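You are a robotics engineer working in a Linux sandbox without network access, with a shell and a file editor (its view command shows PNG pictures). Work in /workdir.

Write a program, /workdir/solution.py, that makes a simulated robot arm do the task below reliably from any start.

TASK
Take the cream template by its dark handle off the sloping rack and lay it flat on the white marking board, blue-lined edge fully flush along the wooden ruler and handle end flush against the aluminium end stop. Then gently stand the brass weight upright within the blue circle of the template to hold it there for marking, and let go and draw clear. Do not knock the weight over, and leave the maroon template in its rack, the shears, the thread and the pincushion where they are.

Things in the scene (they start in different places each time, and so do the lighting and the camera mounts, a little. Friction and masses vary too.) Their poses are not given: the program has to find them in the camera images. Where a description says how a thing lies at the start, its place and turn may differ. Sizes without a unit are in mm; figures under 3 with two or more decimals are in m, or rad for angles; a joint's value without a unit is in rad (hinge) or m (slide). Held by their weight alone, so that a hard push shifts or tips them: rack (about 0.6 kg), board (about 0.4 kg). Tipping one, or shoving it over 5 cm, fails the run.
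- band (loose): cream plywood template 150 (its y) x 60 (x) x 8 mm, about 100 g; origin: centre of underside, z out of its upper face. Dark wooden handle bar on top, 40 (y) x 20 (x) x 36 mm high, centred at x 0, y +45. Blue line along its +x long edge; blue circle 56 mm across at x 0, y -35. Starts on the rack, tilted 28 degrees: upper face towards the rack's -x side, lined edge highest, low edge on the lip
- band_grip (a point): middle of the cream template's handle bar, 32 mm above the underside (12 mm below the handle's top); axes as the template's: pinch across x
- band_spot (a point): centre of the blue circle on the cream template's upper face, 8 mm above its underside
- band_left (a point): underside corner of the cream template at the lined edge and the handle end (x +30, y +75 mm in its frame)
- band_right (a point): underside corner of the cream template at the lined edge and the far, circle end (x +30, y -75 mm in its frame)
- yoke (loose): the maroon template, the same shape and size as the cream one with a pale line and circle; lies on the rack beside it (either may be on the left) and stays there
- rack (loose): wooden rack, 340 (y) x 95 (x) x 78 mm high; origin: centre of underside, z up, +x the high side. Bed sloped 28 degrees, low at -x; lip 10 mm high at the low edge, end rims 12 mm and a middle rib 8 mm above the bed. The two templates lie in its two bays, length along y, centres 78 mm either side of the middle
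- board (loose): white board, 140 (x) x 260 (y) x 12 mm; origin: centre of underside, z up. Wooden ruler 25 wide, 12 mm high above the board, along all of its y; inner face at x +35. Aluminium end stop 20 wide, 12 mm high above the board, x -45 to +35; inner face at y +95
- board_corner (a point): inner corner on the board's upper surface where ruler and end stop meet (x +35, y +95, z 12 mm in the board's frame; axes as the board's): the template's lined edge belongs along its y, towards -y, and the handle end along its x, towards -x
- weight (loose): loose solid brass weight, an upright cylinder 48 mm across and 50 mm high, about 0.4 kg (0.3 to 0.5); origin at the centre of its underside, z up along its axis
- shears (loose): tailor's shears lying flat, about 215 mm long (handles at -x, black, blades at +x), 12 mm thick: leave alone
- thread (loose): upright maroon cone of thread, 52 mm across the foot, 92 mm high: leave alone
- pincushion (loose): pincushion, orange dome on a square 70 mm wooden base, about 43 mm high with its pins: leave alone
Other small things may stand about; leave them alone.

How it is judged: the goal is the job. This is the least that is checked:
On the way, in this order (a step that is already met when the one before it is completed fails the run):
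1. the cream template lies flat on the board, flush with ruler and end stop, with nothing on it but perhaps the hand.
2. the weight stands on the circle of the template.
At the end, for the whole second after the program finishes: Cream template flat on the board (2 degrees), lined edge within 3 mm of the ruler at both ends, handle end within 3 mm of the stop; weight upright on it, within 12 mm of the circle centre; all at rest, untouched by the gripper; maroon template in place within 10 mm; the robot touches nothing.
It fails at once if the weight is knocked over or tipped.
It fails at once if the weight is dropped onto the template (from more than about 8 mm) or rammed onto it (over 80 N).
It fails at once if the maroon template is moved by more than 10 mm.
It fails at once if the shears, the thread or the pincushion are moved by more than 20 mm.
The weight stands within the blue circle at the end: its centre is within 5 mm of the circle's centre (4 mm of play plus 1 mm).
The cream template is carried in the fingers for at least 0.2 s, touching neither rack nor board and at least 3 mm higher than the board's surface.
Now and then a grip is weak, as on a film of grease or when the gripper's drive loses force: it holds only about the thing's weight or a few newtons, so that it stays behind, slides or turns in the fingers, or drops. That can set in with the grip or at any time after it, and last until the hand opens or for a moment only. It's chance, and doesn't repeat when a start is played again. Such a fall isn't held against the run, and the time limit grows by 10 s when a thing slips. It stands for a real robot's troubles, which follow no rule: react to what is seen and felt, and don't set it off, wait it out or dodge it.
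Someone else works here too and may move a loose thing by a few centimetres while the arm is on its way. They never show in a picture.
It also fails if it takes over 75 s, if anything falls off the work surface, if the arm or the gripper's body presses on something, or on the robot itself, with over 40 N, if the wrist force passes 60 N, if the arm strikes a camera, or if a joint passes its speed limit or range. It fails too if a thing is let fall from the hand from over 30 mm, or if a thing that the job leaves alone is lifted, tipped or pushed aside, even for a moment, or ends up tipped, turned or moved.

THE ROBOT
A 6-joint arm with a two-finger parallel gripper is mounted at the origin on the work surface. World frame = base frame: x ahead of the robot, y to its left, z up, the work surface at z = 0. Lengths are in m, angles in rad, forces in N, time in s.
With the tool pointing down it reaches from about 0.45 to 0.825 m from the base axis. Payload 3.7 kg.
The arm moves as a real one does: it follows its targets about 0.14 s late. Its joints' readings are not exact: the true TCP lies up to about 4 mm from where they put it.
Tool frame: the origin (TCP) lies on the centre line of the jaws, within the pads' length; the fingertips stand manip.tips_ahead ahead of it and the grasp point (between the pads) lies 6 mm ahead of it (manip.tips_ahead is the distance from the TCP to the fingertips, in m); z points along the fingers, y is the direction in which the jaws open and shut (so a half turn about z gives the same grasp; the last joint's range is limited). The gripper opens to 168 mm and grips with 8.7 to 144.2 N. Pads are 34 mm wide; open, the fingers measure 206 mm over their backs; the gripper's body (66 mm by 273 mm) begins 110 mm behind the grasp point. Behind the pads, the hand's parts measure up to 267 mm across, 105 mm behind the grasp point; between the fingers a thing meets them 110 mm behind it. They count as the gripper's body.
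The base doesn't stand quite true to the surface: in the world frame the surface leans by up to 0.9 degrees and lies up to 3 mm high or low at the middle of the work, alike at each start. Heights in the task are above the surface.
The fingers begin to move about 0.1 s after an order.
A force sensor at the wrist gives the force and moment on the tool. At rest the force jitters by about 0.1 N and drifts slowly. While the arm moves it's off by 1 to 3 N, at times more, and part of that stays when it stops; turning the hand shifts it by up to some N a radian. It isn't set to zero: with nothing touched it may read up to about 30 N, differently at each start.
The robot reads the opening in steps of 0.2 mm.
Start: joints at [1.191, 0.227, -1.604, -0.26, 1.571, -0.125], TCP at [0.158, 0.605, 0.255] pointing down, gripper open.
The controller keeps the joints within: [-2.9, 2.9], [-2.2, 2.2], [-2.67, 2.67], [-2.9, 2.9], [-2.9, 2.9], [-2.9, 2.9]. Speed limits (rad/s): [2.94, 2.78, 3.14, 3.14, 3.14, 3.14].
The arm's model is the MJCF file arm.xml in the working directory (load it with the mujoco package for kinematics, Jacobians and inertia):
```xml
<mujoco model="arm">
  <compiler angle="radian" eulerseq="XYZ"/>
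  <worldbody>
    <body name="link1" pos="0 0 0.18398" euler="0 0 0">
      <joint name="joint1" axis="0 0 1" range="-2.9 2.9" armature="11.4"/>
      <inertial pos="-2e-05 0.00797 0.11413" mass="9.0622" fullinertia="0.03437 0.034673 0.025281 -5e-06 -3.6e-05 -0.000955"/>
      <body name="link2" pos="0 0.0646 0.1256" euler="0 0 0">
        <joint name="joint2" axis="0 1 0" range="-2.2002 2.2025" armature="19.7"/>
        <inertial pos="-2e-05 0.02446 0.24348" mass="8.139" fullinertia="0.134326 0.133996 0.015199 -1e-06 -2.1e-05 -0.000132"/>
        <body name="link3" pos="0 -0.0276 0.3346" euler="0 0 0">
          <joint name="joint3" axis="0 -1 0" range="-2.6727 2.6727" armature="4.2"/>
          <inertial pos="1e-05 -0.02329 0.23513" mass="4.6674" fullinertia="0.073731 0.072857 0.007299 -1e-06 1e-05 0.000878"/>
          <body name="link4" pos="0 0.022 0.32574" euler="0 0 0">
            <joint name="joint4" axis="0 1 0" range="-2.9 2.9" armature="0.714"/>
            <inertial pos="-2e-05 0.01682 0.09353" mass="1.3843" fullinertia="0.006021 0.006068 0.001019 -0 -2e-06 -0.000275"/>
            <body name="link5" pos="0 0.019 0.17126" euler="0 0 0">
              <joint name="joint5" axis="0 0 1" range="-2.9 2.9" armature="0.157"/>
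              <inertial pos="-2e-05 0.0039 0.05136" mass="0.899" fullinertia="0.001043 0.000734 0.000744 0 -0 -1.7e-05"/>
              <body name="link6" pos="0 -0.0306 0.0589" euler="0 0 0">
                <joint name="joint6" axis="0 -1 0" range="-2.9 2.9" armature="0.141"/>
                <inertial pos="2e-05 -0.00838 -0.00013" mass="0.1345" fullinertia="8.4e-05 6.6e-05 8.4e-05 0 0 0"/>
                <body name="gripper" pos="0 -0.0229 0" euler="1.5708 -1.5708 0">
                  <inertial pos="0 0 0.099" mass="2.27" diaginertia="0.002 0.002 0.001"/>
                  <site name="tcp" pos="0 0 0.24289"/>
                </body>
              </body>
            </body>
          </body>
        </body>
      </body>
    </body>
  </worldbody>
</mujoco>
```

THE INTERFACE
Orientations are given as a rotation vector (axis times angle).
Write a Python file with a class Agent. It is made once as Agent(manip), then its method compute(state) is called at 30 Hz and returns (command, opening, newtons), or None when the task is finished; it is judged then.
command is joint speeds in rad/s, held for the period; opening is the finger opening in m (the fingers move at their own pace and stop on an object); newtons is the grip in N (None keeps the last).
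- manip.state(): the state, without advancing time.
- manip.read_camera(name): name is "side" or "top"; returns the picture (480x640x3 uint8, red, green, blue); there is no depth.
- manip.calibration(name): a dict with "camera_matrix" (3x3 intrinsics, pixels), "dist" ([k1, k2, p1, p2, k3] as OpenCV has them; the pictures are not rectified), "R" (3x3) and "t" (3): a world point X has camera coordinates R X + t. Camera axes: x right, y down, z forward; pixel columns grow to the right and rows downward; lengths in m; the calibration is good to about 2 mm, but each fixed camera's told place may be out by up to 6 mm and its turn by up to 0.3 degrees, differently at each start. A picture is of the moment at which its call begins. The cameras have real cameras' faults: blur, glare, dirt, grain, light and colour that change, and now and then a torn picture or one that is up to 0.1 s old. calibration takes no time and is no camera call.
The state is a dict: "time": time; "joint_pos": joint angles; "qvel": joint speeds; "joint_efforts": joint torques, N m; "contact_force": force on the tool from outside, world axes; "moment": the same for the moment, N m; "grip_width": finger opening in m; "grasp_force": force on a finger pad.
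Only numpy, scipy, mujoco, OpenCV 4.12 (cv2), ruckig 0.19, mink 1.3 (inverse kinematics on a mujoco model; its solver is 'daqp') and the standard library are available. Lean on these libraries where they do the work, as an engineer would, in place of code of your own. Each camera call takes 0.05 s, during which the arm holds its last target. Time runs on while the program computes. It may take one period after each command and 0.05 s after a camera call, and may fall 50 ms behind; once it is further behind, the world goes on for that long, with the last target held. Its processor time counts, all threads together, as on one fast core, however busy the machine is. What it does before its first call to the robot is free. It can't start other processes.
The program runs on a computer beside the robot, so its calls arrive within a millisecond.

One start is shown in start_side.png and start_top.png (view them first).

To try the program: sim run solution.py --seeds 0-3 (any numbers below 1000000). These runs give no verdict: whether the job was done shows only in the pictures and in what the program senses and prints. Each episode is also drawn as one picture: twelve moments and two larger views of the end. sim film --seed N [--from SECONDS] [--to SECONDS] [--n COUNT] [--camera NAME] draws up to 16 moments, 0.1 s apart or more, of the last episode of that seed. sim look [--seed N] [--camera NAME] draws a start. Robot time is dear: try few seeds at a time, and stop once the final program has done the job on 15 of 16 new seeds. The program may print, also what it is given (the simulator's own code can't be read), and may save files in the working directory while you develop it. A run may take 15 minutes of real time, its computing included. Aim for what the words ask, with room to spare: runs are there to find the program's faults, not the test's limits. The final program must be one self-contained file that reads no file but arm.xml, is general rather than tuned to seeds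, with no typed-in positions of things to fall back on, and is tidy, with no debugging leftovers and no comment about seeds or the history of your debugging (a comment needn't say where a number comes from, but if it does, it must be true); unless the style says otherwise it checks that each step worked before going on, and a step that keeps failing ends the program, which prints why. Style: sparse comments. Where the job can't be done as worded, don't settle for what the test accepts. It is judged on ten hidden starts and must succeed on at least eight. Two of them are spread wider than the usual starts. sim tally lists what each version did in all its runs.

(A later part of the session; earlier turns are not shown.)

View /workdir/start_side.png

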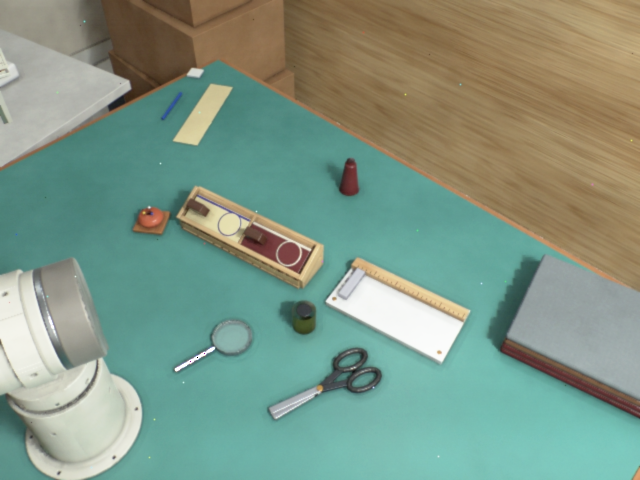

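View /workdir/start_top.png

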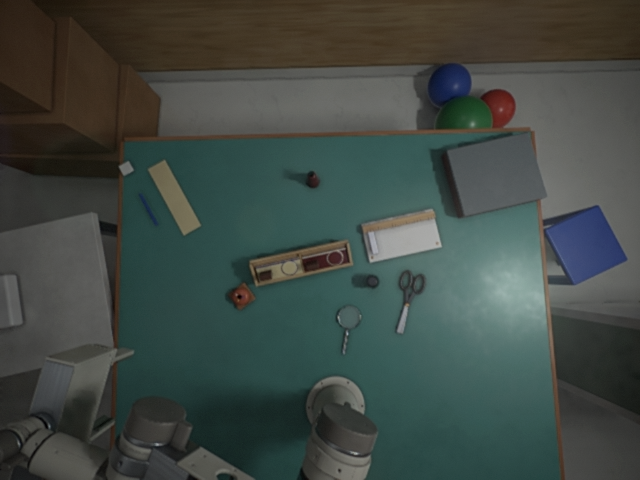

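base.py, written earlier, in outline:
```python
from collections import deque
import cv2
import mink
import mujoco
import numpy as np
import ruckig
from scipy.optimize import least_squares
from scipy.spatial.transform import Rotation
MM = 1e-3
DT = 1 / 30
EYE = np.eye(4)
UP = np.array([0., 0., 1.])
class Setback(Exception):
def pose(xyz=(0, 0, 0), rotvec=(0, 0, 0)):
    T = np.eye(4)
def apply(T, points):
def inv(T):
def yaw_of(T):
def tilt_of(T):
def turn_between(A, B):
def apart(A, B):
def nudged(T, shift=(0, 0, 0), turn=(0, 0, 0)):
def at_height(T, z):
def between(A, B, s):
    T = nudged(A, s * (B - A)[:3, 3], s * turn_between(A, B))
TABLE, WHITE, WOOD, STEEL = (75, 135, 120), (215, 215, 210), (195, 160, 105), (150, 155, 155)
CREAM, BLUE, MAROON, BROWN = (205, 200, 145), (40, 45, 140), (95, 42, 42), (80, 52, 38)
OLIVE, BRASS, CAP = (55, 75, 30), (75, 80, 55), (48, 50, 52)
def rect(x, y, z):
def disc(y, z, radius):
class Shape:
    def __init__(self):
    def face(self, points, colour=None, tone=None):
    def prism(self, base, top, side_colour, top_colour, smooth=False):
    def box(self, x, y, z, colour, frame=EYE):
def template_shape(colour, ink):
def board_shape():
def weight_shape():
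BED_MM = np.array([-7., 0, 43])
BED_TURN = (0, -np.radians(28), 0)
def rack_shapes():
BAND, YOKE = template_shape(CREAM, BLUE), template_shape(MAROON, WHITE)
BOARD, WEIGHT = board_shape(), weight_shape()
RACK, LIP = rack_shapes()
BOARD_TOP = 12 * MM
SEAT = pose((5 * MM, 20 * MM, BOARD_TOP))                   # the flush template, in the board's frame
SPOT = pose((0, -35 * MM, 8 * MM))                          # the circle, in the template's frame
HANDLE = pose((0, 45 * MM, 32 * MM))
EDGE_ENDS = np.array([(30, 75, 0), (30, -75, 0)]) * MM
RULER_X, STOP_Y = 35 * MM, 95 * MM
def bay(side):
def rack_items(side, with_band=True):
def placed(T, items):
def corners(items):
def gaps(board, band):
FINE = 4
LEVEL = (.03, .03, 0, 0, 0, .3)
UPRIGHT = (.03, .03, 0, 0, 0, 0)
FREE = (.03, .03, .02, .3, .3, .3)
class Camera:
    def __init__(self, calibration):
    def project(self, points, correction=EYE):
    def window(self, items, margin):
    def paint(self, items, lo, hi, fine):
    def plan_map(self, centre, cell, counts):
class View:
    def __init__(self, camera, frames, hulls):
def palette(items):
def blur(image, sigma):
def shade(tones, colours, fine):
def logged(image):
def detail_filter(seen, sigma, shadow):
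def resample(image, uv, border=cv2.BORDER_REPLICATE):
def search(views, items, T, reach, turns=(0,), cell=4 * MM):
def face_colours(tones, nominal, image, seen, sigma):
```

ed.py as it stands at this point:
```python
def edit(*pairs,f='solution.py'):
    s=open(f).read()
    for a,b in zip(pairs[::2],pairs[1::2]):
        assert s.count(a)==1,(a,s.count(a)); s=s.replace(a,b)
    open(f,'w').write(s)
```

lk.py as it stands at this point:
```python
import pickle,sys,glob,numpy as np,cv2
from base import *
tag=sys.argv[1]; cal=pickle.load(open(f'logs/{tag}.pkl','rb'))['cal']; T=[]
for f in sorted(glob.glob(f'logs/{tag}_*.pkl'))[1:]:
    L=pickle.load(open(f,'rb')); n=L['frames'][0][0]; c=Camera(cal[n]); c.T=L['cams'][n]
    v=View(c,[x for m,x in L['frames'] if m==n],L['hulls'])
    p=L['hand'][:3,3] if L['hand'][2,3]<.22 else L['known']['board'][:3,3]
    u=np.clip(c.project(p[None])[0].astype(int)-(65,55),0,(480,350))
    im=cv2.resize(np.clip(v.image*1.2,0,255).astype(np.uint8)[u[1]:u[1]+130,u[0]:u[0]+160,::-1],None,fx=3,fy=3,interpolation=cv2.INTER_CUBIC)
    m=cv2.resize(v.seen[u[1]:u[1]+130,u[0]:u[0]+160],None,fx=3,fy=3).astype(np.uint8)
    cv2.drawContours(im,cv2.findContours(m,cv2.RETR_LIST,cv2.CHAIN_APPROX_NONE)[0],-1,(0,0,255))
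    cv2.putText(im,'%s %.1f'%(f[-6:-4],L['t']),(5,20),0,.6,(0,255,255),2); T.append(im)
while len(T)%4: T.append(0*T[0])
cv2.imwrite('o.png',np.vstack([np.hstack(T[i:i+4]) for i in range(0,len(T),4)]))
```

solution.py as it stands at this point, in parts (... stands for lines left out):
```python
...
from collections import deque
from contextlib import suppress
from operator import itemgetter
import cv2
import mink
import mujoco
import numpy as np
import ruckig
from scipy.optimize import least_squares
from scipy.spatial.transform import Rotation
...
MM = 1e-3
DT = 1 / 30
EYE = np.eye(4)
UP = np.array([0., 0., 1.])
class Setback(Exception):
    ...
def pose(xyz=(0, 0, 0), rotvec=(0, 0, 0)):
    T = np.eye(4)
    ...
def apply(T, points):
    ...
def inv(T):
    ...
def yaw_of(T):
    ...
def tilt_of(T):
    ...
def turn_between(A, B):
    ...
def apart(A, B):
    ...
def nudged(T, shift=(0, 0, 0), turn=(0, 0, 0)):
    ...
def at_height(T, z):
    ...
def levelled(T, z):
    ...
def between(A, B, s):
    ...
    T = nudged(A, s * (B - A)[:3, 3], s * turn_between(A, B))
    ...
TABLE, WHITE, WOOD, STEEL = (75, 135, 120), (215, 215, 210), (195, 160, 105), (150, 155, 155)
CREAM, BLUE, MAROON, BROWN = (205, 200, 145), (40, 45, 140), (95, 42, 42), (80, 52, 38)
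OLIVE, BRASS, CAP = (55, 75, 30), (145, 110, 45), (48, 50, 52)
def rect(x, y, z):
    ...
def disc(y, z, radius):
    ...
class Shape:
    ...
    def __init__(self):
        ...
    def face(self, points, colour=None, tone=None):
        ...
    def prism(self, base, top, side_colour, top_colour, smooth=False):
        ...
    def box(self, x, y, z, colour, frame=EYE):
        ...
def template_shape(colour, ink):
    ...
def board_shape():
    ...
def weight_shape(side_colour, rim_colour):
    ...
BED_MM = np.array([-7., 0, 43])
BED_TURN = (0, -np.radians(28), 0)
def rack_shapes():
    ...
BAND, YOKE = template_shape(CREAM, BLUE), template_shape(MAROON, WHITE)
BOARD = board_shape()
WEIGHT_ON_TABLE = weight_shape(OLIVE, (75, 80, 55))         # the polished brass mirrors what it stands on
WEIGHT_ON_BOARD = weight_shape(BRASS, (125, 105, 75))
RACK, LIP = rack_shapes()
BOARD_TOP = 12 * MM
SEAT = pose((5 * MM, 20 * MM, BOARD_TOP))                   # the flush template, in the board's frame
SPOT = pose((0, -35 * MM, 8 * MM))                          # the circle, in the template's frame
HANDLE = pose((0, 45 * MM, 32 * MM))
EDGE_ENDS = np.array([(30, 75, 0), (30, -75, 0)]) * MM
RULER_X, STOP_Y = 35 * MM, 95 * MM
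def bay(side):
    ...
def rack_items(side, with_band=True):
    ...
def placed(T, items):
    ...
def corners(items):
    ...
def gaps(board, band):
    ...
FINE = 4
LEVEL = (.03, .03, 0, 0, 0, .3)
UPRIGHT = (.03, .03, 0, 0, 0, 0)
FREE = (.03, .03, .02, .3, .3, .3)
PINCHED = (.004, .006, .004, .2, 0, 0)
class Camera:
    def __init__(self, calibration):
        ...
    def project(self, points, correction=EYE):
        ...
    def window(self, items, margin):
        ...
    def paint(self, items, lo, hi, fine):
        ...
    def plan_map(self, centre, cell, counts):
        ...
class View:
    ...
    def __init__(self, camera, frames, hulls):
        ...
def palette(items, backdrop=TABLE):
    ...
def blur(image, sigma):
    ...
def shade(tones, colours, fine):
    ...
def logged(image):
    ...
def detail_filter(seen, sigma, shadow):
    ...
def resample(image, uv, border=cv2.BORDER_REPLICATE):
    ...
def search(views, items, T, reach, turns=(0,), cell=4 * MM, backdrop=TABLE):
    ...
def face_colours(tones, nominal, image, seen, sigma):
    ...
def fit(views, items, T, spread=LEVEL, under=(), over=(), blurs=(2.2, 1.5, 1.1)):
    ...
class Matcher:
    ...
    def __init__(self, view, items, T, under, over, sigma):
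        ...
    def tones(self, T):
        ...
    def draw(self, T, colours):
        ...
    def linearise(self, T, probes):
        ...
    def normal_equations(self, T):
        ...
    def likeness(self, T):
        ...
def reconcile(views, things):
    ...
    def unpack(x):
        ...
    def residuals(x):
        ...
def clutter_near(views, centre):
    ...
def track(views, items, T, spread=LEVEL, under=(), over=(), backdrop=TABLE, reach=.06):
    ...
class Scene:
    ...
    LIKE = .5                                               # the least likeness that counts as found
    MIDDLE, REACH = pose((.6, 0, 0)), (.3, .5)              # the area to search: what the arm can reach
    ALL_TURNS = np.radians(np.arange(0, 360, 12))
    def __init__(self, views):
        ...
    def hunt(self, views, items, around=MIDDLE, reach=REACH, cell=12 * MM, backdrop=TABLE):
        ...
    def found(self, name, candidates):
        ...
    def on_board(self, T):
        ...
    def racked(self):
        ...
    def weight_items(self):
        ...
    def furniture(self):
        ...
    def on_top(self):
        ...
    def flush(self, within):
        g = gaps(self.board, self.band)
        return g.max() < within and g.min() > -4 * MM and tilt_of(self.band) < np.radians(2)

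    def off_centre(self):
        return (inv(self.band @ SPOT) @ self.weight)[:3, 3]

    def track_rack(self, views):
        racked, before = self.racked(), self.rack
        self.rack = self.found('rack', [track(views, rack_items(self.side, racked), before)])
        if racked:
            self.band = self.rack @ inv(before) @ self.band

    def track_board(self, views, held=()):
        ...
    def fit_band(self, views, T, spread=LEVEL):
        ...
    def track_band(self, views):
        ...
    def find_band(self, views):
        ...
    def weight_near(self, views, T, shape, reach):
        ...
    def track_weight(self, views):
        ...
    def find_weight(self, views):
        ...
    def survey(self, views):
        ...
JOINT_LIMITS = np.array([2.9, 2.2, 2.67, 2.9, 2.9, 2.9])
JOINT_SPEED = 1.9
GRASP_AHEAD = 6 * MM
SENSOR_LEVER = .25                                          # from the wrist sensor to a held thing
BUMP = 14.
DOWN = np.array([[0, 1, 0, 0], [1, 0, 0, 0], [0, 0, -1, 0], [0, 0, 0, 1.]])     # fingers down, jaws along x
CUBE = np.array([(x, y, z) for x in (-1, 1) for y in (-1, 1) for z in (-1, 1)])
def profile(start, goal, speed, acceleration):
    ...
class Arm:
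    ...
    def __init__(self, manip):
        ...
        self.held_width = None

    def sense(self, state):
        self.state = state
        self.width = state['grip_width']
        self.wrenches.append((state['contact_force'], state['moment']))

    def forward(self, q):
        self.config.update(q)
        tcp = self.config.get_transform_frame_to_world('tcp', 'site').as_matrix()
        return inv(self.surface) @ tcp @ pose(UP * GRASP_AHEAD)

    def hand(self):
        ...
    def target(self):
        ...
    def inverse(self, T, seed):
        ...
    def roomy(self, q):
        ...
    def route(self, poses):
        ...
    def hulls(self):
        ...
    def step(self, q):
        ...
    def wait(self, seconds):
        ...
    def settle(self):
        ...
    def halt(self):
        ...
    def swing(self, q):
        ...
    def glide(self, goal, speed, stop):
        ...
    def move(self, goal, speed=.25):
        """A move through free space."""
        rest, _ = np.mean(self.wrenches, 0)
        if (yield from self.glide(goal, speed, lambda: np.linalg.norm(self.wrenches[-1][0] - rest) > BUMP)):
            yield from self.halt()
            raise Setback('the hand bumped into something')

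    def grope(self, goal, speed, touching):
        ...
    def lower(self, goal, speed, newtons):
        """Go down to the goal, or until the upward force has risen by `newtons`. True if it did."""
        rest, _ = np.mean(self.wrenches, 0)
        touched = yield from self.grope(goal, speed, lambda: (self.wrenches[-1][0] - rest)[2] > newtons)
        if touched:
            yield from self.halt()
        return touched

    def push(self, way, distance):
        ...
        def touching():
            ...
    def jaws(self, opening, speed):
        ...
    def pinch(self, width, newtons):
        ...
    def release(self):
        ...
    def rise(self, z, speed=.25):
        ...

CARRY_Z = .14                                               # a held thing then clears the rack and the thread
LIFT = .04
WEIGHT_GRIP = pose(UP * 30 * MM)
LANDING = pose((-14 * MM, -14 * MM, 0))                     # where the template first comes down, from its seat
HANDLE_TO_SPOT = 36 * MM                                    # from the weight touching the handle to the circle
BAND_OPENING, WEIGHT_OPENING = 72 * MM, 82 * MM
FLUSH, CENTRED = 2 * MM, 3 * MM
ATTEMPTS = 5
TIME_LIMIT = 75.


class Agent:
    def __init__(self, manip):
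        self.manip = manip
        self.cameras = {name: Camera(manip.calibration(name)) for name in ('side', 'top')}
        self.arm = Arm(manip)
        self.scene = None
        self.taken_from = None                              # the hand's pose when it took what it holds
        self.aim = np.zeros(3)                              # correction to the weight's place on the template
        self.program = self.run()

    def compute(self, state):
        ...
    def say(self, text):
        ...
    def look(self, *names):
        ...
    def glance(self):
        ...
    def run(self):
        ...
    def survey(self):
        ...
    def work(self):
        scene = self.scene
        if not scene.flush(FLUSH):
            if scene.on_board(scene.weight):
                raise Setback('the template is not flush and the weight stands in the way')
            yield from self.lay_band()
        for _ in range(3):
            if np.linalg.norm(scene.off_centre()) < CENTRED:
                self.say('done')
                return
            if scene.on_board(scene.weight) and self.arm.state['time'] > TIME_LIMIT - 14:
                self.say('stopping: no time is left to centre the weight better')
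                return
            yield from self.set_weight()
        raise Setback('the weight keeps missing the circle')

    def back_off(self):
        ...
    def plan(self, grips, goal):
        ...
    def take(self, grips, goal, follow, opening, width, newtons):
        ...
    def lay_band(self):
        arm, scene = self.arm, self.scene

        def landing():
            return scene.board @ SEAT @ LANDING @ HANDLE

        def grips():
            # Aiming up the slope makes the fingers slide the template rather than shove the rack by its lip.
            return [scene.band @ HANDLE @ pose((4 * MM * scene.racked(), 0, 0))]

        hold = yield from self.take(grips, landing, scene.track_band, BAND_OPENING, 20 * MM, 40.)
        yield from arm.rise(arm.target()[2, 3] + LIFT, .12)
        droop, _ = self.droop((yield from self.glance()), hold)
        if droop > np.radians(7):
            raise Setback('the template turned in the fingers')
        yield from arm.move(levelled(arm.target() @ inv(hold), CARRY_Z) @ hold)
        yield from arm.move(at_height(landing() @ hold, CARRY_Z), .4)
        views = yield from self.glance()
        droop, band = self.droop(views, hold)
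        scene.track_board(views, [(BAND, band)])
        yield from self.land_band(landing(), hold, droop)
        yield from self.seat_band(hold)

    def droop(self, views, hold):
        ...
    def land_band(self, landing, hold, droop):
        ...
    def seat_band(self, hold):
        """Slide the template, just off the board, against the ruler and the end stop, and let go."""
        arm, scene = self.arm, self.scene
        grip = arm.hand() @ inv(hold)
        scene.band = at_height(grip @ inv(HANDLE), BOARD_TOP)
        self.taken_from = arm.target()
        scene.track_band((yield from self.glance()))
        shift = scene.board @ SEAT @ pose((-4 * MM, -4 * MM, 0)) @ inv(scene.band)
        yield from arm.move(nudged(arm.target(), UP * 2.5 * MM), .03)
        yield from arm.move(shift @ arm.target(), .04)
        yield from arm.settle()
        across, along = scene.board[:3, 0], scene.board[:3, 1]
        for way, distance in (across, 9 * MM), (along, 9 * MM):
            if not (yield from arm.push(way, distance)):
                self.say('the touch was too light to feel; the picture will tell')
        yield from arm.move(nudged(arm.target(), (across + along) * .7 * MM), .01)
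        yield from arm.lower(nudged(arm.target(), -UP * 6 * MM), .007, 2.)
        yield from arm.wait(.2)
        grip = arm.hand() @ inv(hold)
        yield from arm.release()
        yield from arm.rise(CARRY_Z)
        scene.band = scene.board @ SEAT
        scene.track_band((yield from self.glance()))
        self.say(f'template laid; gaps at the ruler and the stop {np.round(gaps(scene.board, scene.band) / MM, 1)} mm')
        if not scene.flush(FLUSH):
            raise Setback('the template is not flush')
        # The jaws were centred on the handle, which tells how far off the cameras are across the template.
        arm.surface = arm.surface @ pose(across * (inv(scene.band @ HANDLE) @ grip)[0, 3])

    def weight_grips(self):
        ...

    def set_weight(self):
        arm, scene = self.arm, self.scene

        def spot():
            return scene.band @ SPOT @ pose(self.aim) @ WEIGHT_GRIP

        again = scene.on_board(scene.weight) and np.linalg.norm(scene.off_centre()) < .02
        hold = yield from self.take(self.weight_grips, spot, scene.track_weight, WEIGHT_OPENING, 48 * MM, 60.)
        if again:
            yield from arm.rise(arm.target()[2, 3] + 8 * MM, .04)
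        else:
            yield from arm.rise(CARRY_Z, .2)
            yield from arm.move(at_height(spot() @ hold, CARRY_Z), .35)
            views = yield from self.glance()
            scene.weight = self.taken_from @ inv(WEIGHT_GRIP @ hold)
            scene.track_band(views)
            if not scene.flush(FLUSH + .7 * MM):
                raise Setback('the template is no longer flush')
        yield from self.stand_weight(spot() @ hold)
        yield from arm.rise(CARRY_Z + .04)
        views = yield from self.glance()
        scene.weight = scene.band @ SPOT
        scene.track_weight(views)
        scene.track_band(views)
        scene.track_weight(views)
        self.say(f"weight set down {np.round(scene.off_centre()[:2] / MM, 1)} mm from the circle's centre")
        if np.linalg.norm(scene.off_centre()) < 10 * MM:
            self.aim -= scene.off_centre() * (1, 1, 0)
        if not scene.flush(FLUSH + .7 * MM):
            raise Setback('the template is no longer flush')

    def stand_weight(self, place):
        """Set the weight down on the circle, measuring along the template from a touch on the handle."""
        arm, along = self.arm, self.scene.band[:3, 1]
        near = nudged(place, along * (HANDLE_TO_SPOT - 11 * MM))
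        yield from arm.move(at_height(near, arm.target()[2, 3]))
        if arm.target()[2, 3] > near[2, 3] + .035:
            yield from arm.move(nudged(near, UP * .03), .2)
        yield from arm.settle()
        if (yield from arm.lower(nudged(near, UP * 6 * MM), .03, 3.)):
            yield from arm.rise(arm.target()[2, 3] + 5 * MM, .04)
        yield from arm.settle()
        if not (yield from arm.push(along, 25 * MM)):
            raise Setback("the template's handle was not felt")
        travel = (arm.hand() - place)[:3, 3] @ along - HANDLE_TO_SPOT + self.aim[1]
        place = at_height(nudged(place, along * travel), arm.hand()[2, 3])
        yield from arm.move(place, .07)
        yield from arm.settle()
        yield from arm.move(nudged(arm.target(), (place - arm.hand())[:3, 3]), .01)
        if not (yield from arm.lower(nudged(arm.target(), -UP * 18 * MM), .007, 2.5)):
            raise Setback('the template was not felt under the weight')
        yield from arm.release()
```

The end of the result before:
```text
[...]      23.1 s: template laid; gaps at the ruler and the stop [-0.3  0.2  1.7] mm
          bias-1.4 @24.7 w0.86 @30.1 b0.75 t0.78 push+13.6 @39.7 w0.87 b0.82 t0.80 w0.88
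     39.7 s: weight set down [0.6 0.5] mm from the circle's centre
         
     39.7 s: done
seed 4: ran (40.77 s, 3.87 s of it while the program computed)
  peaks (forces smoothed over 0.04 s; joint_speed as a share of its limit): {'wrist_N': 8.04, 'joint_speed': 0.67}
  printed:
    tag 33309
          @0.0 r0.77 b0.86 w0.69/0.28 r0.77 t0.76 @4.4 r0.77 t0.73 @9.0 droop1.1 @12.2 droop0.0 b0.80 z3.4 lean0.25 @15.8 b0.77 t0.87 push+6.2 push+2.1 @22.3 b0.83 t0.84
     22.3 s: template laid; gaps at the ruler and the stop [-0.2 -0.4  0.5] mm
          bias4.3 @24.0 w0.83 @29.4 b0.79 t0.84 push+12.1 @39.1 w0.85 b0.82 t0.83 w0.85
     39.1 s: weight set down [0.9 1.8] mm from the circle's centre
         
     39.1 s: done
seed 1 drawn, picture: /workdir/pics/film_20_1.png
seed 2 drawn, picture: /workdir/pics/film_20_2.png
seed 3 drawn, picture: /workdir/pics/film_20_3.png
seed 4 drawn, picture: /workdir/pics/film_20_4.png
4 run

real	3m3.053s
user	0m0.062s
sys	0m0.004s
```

```bash
cd /workdir; sed -i 's/from base/from solution/' plot.py lk.py; python plot.py 23901 13 23 p1.png; python plot.py 35739 13 23 p2.png
cat > fin.py <<'E'
import pickle,sys,glob,numpy as np,cv2
from solution import *
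T=[]
for tag in sys.argv[1:]:
    cal=pickle.load(open(f'logs/{tag}.pkl','rb'))['cal']
    L=pickle.load(open(sorted(glob.glob(f'logs/{tag}_*.pkl'))[-1],'rb')); c=Camera(cal['side']); c.T=L['cams']['side']
    v=View(c,[x for m,x in L['frames'] if m=='side'][:3],[]); u=c.project(L['known']['band'][None,:3,3])[0].astype(int)-(48,45)
    im=cv2.resize(np.clip(v.image*1.2,0,255).astype(np.uint8)[u[1]:u[1]+80,u[0]:u[0]+96,::-1],None,fx=5,fy=5,interpolation=cv2.INTER_CUBIC)
    cv2.putText(im,tag,(5,20),0,.6,(0,255,255),2); T.append(im)
while len(T)%4: T.append(0*T[0])
cv2.imwrite('o.png',np.vstack([np.hstack(T[i:i+4]) for i in range(0,len(T),4)]))
E
python fin.py 35739 59344 23901 33309; python -c "
import cv2,numpy as np
cv2.imwrite('p1.png',np.vstack([cv2.imread('p1.png')[:990],cv2.imread('p2.png')[:990]]))"
```

View /workdir/p1.png

View /workdir/o.png

View /workdir/pics/film_20_4.png

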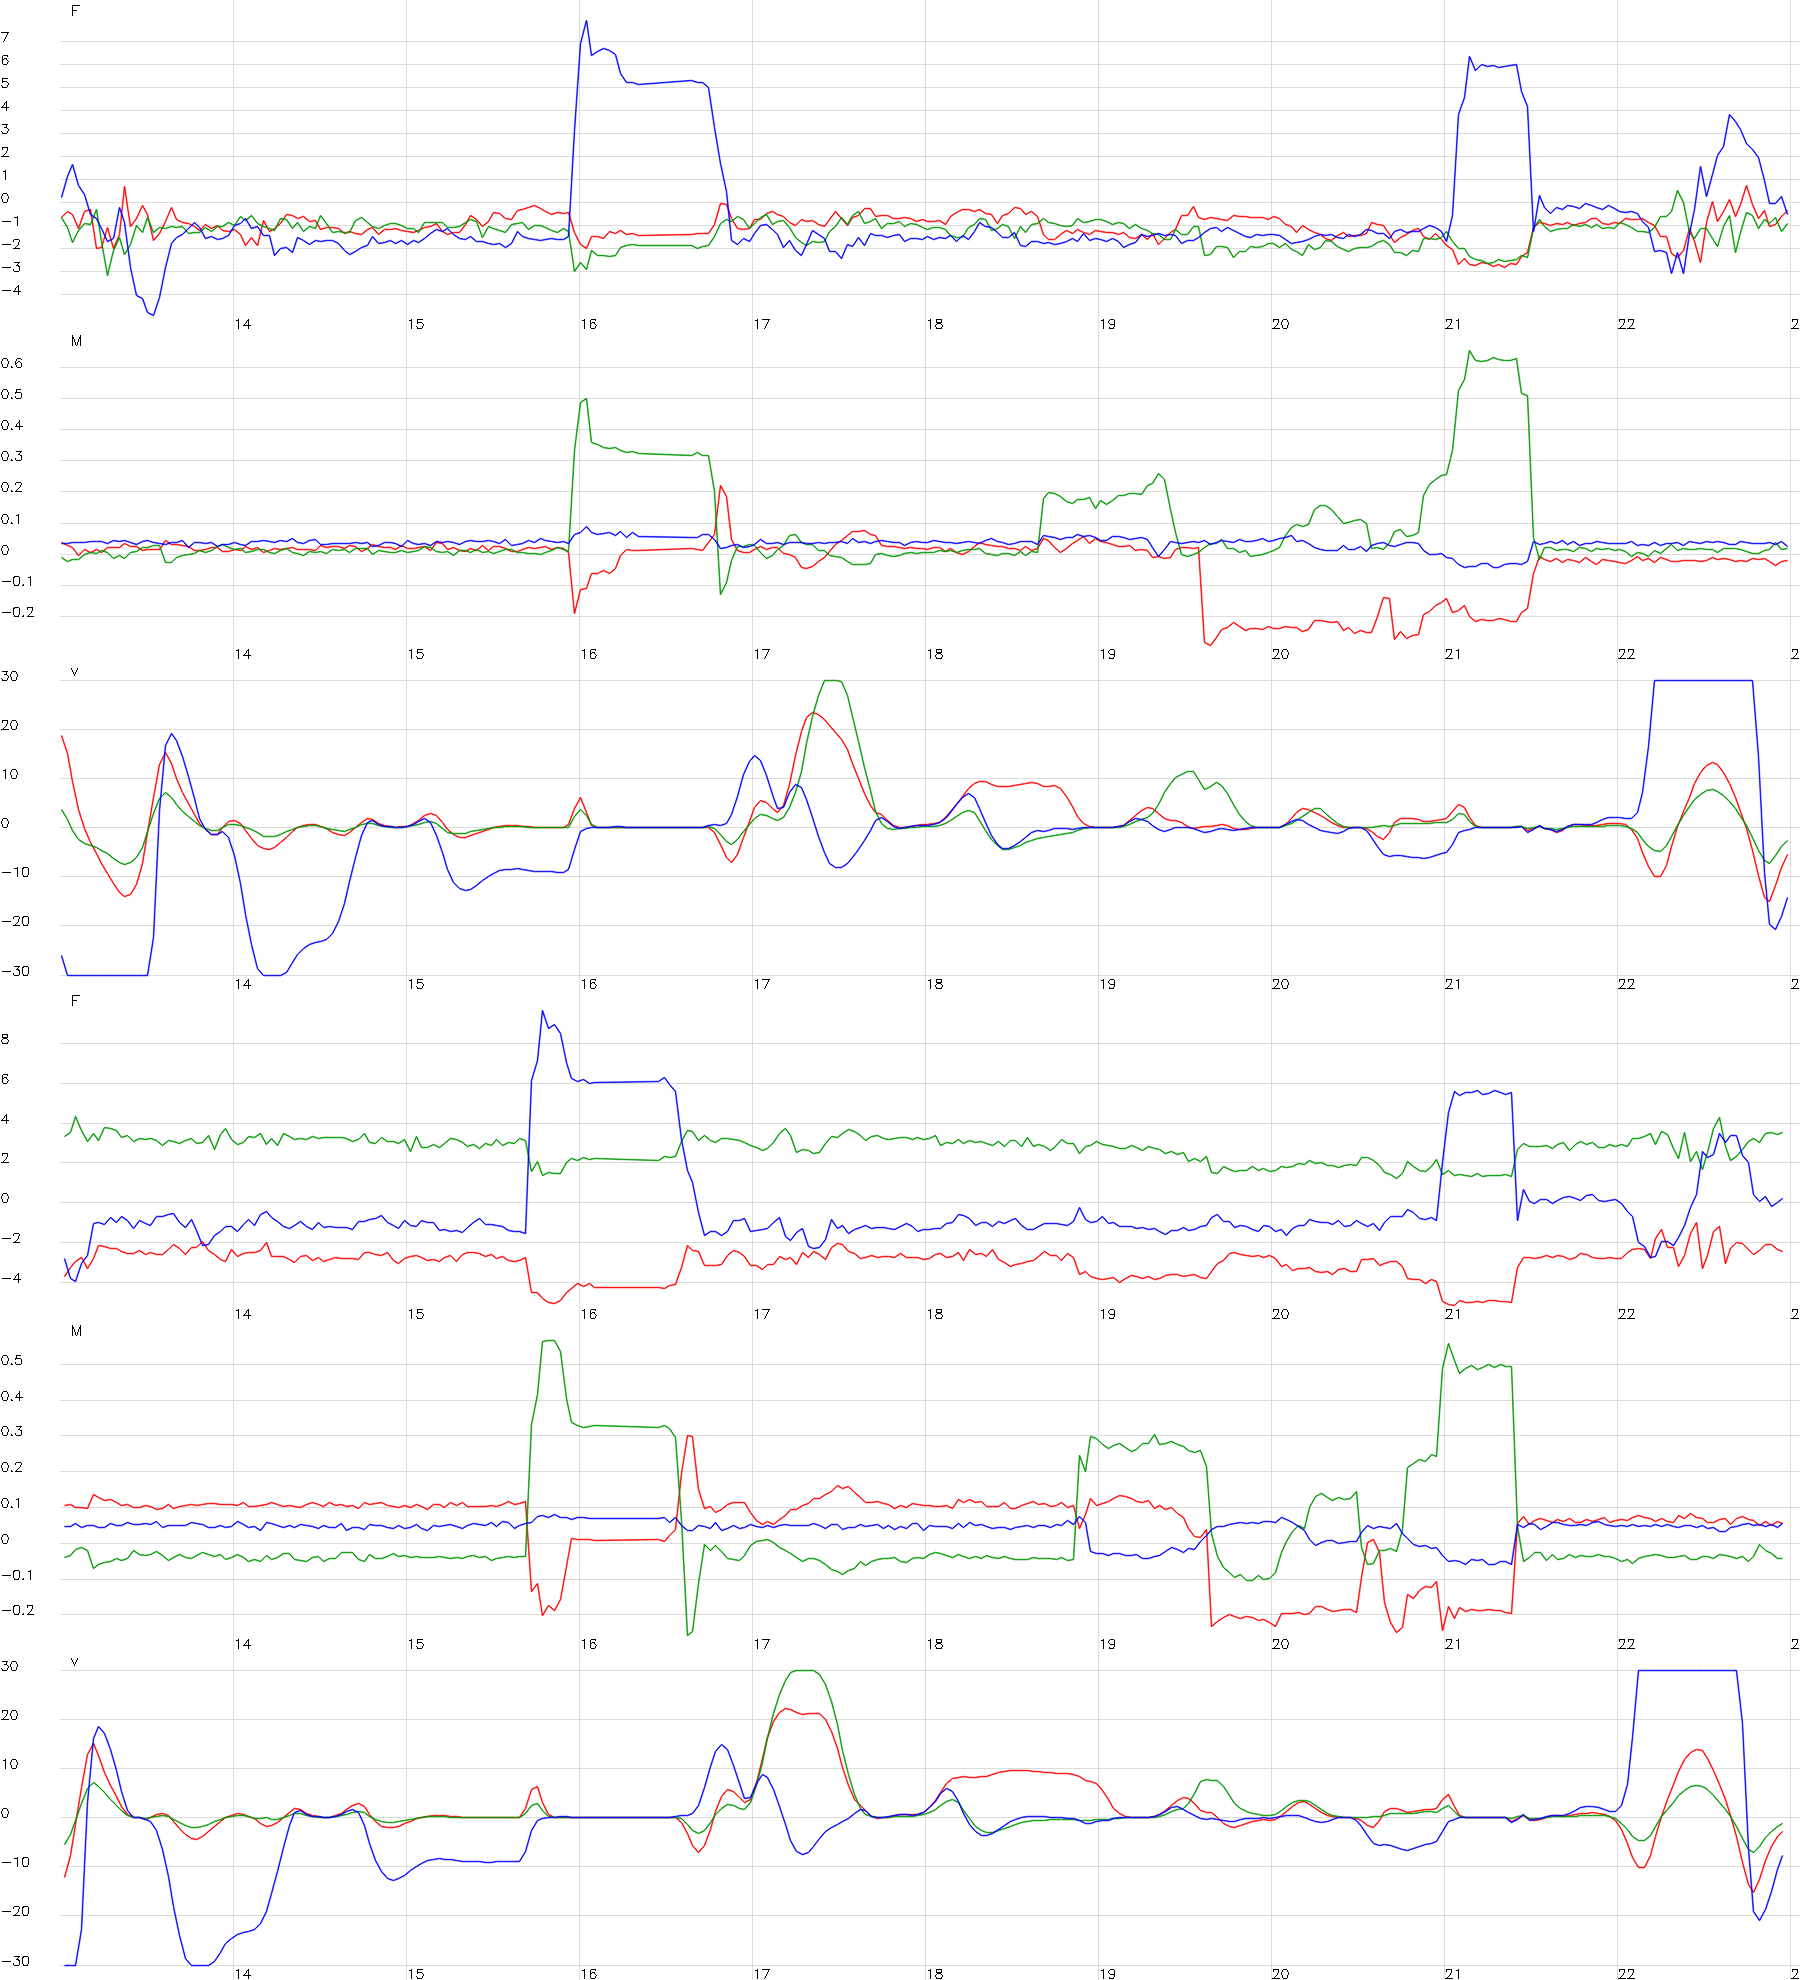

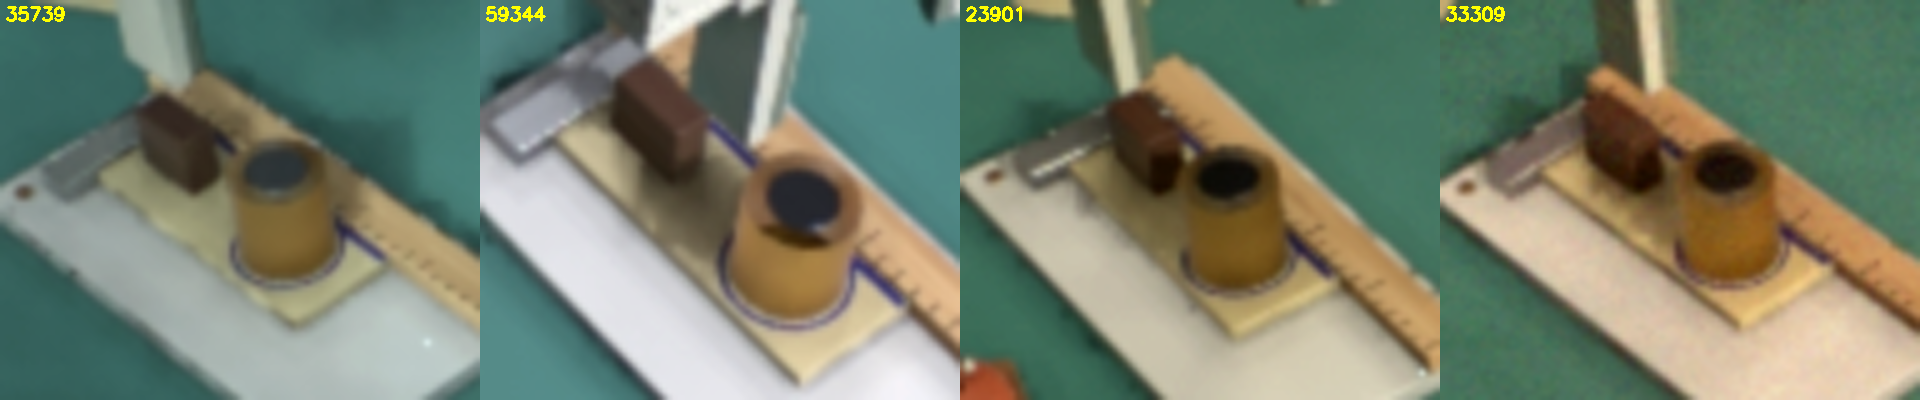

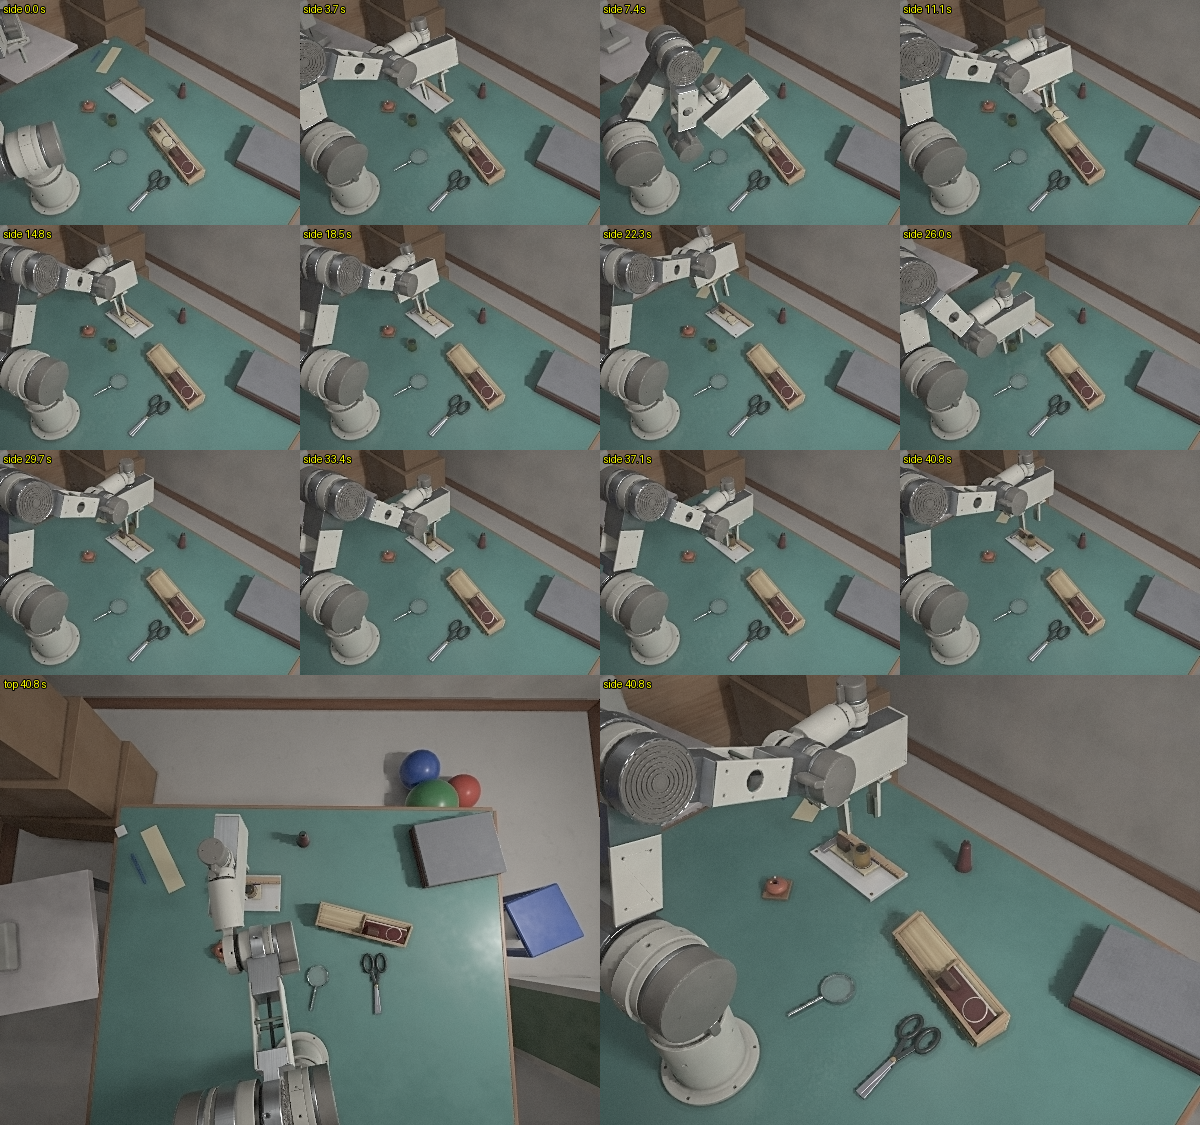

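```bash
cd /workdir; python - <<'E'
from ed import edit
s=open('solution.py').read()
a=s.index("    def stand_weight(self")
s=s[:a]+'''    def stand_weight(self, place):
        """Set the weight down on the circle, measuring along the template from a touch on the handle."""
        arm, along = self.arm, self.scene.band[:3, 1]
        near = nudged(place, along * (HANDLE_TO_SPOT - 11 * MM))
        yield from arm.move(at_height(near, arm.target()[2, 3]))
        if arm.target()[2, 3] > near[2, 3] + .035:
            yield from arm.move(nudged(near, UP * .03), .2)
        yield from arm.settle()
        hanging = arm.upward()

        def sunk():
            return arm.upward() - hanging > 1.8

        if (yield from arm.lower(nudged(near, UP * 6 * MM), .03, 3.)):
            yield from arm.rise(arm.target()[2, 3] + 5 * MM, .04)
        yield from arm.settle()
        self.taken_from = near
        if not sunk() and not (yield from arm.push(along, 25 * MM)):
            raise Setback("the template's handle was not felt")
        travel = (arm.hand() - place)[:3, 3] @ along - HANDLE_TO_SPOT
        place = at_height(nudged(place, along * travel), arm.hand()[2, 3])
        yield from arm.glide(place, .05, sunk)
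        yield from arm.settle()
        if sunk():
            self.say('the weight sank onto the template; letting go to take it afresh')
        else:
            yield from arm.move(nudged(arm.target(), (place - arm.hand())[:3, 3]), .01)
            if not (yield from arm.lower(nudged(arm.target(), -UP * 18 * MM), .007, 2.5)):
                raise Setback('the template was not felt under the weight')
        yield from arm.release()
'''
open('solution.py','w').write(s)
edit("    def forward(self, q):","""    def upward(self):
        return np.mean(self.wrenches, 0)[0, 2]

    def forward(self, q):""",
"""        rest, _ = np.mean(self.wrenches, 0)
        touched = yield from self.grope(goal, speed, lambda: (self.wrenches[-1][0] - rest)[2] > newtons)""","""        rest = self.upward()
        touched = yield from self.grope(goal, speed, lambda: self.state['contact_force'][2] - rest > newtons)""",
"self.aim = np.zeros(3)                              # correction to the weight's place on the template","self.aim = 0.                                       # correction to the weight's place, across the template",
"SPOT @ pose(self.aim) @","SPOT @ pose((self.aim, 0, 0)) @",
"""        if np.linalg.norm(scene.off_centre()) < 10 * MM:
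            self.aim -= scene.off_centre() * (1, 1, 0)
""","""        self.aim -= np.clip(scene.off_centre()[0], -6 * MM, 6 * MM)
""",
"np.linalg.norm(scene.off_centre()) < .02","np.linalg.norm(scene.off_centre()) < .04",
"""        for way, distance in (across, 9 * MM), (along, 9 * MM):
            if not (yield from arm.push(way, distance)):
                self.say('the touch was too light to feel; the picture will tell')
        yield from arm.move(nudged(arm.target(), (across + along) * .7 * MM), .01)
""","""        felt_ruler = yield from arm.push(across, 11 * MM)
        # Easing off the ruler keeps its friction from being taken for the end stop.
        yield from arm.move(nudged(arm.target(), -across * 1.5 * MM), .02)
        yield from arm.wait(.27)
        felt_stop = yield from arm.push(along, 11 * MM)
        if not (felt_ruler and felt_stop):
            self.say('a touch was not felt; the picture will tell whether the template is flush')
        yield from arm.move(nudged(arm.target(), (2.5 * across + .7 * along) * MM), .01)
""",
"FLUSH, CENTRED = 2 * MM, 3 * MM","FLUSH, STILL_FLUSH, CENTRED = 2.4 * MM, 3 * MM, 3 * MM",
"""            if not scene.flush(FLUSH + .7 * MM):
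                raise Setback('the template is no longer flush')
        yield from self.stand""","""            if not scene.flush(STILL_FLUSH):
                raise Setback('the template is no longer flush')
        yield from self.stand""",
"scene.flush(FLUSH + .7 * MM)","scene.flush(STILL_FLUSH)",
"""            if scene.on_board(scene.weight):
                raise Setback('the template is not flush and the weight stands in the way')
            yield from self.lay_band()
""","""            yield from self.lay_band()
""",
"""        hold = yield from self.take(grips, landing, scene.track_band, BAND_OPENING, 20 * MM, 40.)
        yield from arm.rise(arm.target()[2, 3] + LIFT, .12)
""","""        hold = yield from self.take(grips, landing, scene.track_band, BAND_OPENING, 20 * MM, 70.)
        if not (self.carried and scene.flush(50 * MM)):
            if scene.on_board(scene.weight):
                raise Setback('the weight is in the way of the template')
            yield from self.carry_band(landing, hold)
        yield from self.seat_band(hold)

    def carry_band(self, landing, hold):
        arm, scene = self.arm, self.scene
        yield from arm.rise(arm.target()[2, 3] + LIFT, .12)
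""",
"""        yield from self.land_band(landing(), hold, droop)
        yield from self.seat_band(hold)
""","""        yield from self.land_band(landing(), hold, droop)
""",
"        yield from arm.move(at_height(landing() @ hold, CARRY_Z), .4)\n","        yield from arm.move(at_height(landing() @ hold, CARRY_Z), .4)\n        self.carried = True\n",
"        self.aim = 0. ","        self.carried = False\n        self.aim = 0. ",
"""        scene.band = scene.board @ SEAT
        scene.track_band((yield from self.glance()))
""","""        scene.move_band(scene.board @ SEAT)
        views = yield from self.glance()
        scene.track_band(views)
        if scene.on_board(scene.weight):
            scene.track_weight(views)
""",
"    def track_rack(self, views):","""    def move_band(self, T):
        if self.on_board(self.weight):
            self.weight = T @ inv(self.band) @ self.weight
        self.band = T

    def track_rack(self, views):""",
"""            scene.weight = self.taken_from @ inv(WEIGHT_GRIP @ hold)
""","",
"""        else:
            yield from arm.rise(CARRY_Z, .2)""","""        else:
            scene.weight = levelled(scene.weight, 0)
            yield from arm.rise(CARRY_Z, .2)""",
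"""        scene.weight = scene.band @ SPOT
""","""        scene.weight = at_height(arm.hand() @ inv(hold), (scene.band @ SPOT)[2, 3])
""")
E
cat solution.py dbg.py > dev.py; time sim run dev.py --seeds 12-19
```

```text
seed 12: ran (43.98 s, 5.51 s of it while the program computed)
  peaks (forces smoothed over 0.04 s; joint_speed as a share of its limit): {'wrist_N': 9.47, 'joint_speed': 0.66}
  printed:
    tag 08875
          @0.0 r0.82 b0.83 w0.74/0.23 r0.82 t0.85 @6.5 r0.86 t0.89 @11.3 droop3.3 @14.3 droop0.1 b0.87 z1.3 lean0.00 @18.2 b0.85 t0.92 push+7.7 push+3.7 @25.9 b0.88 t0.89
     25.9 s: template laid; gaps at the ruler and the stop [-0.1 -0.3  0.5] mm
          bias4.5 @27.3 w0.87 @32.6 b0.84 t0.89 push+12.7 @42.4 w0.88 b0.88 t0.86 w0.89
     42.4 s: weight set down [1.1 1. ] mm from the circle's centre
         
     42.4 s: done
seed 13: ran (44.89 s, 5.29 s of it while the program computed)
  peaks (forces smoothed over 0.04 s; joint_speed as a share of its limit): {'wrist_N': 12.18, 'joint_speed': 0.67}; upsets: ['board was moved 32 mm at 5.1 s']
  printed:
    tag 13534
          @0.0 r0.85 b0.90 w0.71 r0.85 t0.81 @6.1 r0.89 t0.83 @10.8 droop3.4 @14.0 droop-0.5 b0.89 z-1.5 lean0.00 @18.7 b0.89 t0.93 push+6.3 push+4.4 @26.2 b0.91 t0.90
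     26.2 s: template laid; gaps at the ruler and the stop [ 0.4 -0.1  0.3] mm
          bias2.1 @27.8 w0.87 @33.1 b0.84 t0.88 push+13.3 @43.1 w0.90 b0.90 t0.88 w0.90
     43.1 s: weight set down [1.2 0.9] mm from the circle's centre
         
     43.1 s: done
seed 14: ran (56.16 s, 5.83 s of it while the program computed)
  peaks (forces smoothed over 0.04 s; joint_speed as a share of its limit): {'wrist_N': 12.18, 'joint_speed': 0.66}
  printed:
    tag 38456
          @0.0 r0.85 b0.88 w0.76/0.29 r0.85 t0.86 @4.5 r0.88 t0.90 @9.2 droop9.6
      9.2 s: setback: the template turned in the fingers
          @15.0 r0.83 b0.88 w0.77/0.30 r0.83 t0.86 @18.4 r0.87 t0.90 @23.1 droop0.8 @25.8 droop-0.4 b0.87 z-0.2 lean0.00 @29.8 b0.87 t0.94 push+6.9 push+4.4 @37.5 b0.91 t0.91
     37.5 s: template laid; gaps at the ruler and the stop [ 0.8 -0.2  0.6] mm
          bias4.0 @39.1 w0.88 @44.4 b0.89 t0.90 push+13.3 @54.4 w0.90 b0.91 t0.88 w0.91
     54.4 s: weight set down [0.5 0.5] mm from the circle's centre
         
     54.4 s: done
seed 15: ran (40.99 s, 2.96 s of it while the program computed)
  peaks (forces smoothed over 0.04 s; joint_speed as a share of its limit): {'wrist_N': 8.42, 'joint_speed': 0.66}
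  printed:
    tag 90294
          @0.0 r0.86 b0.86 w0.77/0.45 r0.86 t0.85 @3.2 r0.91 t0.89 @7.9 droop0.6 @10.7 droop0.6 b0.89 z3.0 lean0.00 @14.5 b0.87 t0.94 push+6.7 push+3.3 @22.1 b0.91 t0.93
     22.1 s: template laid; gaps at the ruler and the stop [-0.5 -0.6  0.4] mm
          bias3.7 @23.7 w0.90 @29.6 b0.84 t0.92 push+11.5 @39.2 w0.89 b0.87 t0.90 w0.91
     39.2 s: weight set down [0.8 0.3] mm from the circle's centre
         
     39.2 s: done
seed 16: ran (42.48 s, 3.48 s of it while the program computed)
  peaks (forces smoothed over 0.04 s; joint_speed as a share of its limit): {'wrist_N': 9.46, 'joint_speed': 0.66}; upsets: ['board was moved 20 mm at 3.3 s']
  printed:
    tag 01895
          @0.0 r0.85 b0.86 w0.73/0.30 r0.85 t0.82 @4.3 r0.92 t0.90 @9.1 droop2.4 @12.1 droop-0.4 b0.92 z-1.0 lean0.00 @16.8 b0.92 t0.91 push+6.0 push+4.7 @24.3 b0.94 t0.91
     24.3 s: template laid; gaps at the ruler and the stop [0.2 0.6 0.1] mm
          bias0.5 @25.8 w0.86 @31.1 b0.90 t0.91 push+12.4 @40.7 w0.89 b0.92 t0.89 w0.91
     40.7 s: weight set down [1.1 0. ] mm from the circle's centre
         
     40.7 s: done
seed 17: stopped at 85.00 s: out of time (85.0 s, 17.99 s of it while the program computed)
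  peaks (forces smoothed over 0.04 s; joint_speed as a share of its limit): {'wrist_N': 15.55, 'joint_speed': 0.66}
  printed:
    tag 13117
          @0.0 r0.81 b0.75 w0.73/0.25 r0.81 t0.78 @4.0 r0.82 t0.79 @8.6 droop1.5 @12.0 droop6.1 b0.67
     16.2 s: setback: the template hung crooked, so it was laid down to be taken afresh
          @20.2 r0.80 b0.65 w0.72/0.38 b0.65 t0.71 t0.54/0.70/0.55/0.38/0.29 @25.1 b0.67 t0.70 @29.5 droop0.9 @31.0 droop2.1 b0.69 z2.4 lean0.00 @34.9 b0.48
     34.9 s: setback: the board cannot be seen in a pose to work with
          @39.8 r0.80 b0.63 w0.73/0.37 b0.63 t0.70 t0.54/0.69/0.51/0.36/0.29 @45.1 b0.67 t0.72 @49.5 droop0.7 @51.2 droop2.3 b0.69 z2.4 lean0.00 @54.9 b0.49
     54.9 s: setback: the board cannot be seen in a pose to work with
          @59.9 r0.80 b0.64 w0.73/0.37 b0.64 t0.69 t0.53/0.69/0.53/0.35/0.28 @65.0 b0.66 t0.71 @69.5 droop2.7 @71.3 droop2.3 b0.66 z3.3 lean0.00 @75.0 b0.47
     75.0 s: setback: the board cannot be seen in a pose to work with
seed 18: ran (44.78 s, 6.14 s of it while the program computed)
  peaks (forces smoothed over 0.04 s; joint_speed as a share of its limit): {'wrist_N': 9.93, 'joint_speed': 0.67}; upsets: ['board was moved 35 mm at 12.9 s']
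  printed:
    tag 70254
          @0.0 r0.86 b0.87 w0.72/0.48 r0.86 t0.84 @6.3 r0.91 t0.90 @10.9 droop3.3 @13.7 droop0.8 b0.91 z0.1 lean0.00 @18.5 b0.90 t0.94 push+6.5 push+5.2 @26.4 b0.91 t0.91
     26.4 s: template laid; gaps at the ruler and the stop [-0.2 -0.3  0.2] mm
          bias1.0 @27.9 w0.86 @33.3 b0.87 t0.91 push+12.8 @43.0 w0.84 b0.86 t0.81 w0.85
     43.0 s: weight set down [-0.1 -0.5] mm from the circle's centre
         
     43.0 s: done
seed 19: ran (44.18 s, 4.52 s of it while the program computed)
  peaks (forces smoothed over 0.04 s; joint_speed as a share of its limit): {'wrist_N': 10.26, 'joint_speed': 0.66}
  printed:
    tag 39759
          @0.0 r0.81 b0.88 w0.66 r0.81 t0.77 @5.3 r0.81 t0.76 @10.0 droop1.2 @13.5 droop-0.3 b0.83 z-2.9 lean0.00 @17.9 b0.82 t0.88 push+6.3 push+4.6 @25.3 b0.88 t0.88
     25.3 s: template laid; gaps at the ruler and the stop [0.  0.4 0.8] mm
          bias-2.4 @27.0 w0.79 @32.8 b0.83 t0.86 push+12.2 @42.5 w0.90 b0.86 t0.87 w0.91
     42.5 s: weight set down [1.2 0.9] mm from the circle's centre
         
     42.5 s: done
seed 12 drawn, picture: /workdir/pics/film_28_12.png
seed 13 drawn, picture: /workdir/pics/film_28_13.png
seed 14 drawn, picture: /workdir/pics/film_28_14.png
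seed 15 drawn, picture: /workdir/pics/film_28_15.png
seed 16 drawn, picture: /workdir/pics/film_28_16.png
seed 17 drawn, picture: /workdir/pics/film_28_17.png
seed 18 drawn, picture: /workdir/pics/film_28_18.png
seed 19 drawn, picture: /workdir/pics/film_28_19.png
8 run

real	10m11.250s
user	0m0.040s
sys	0m0.020s
```

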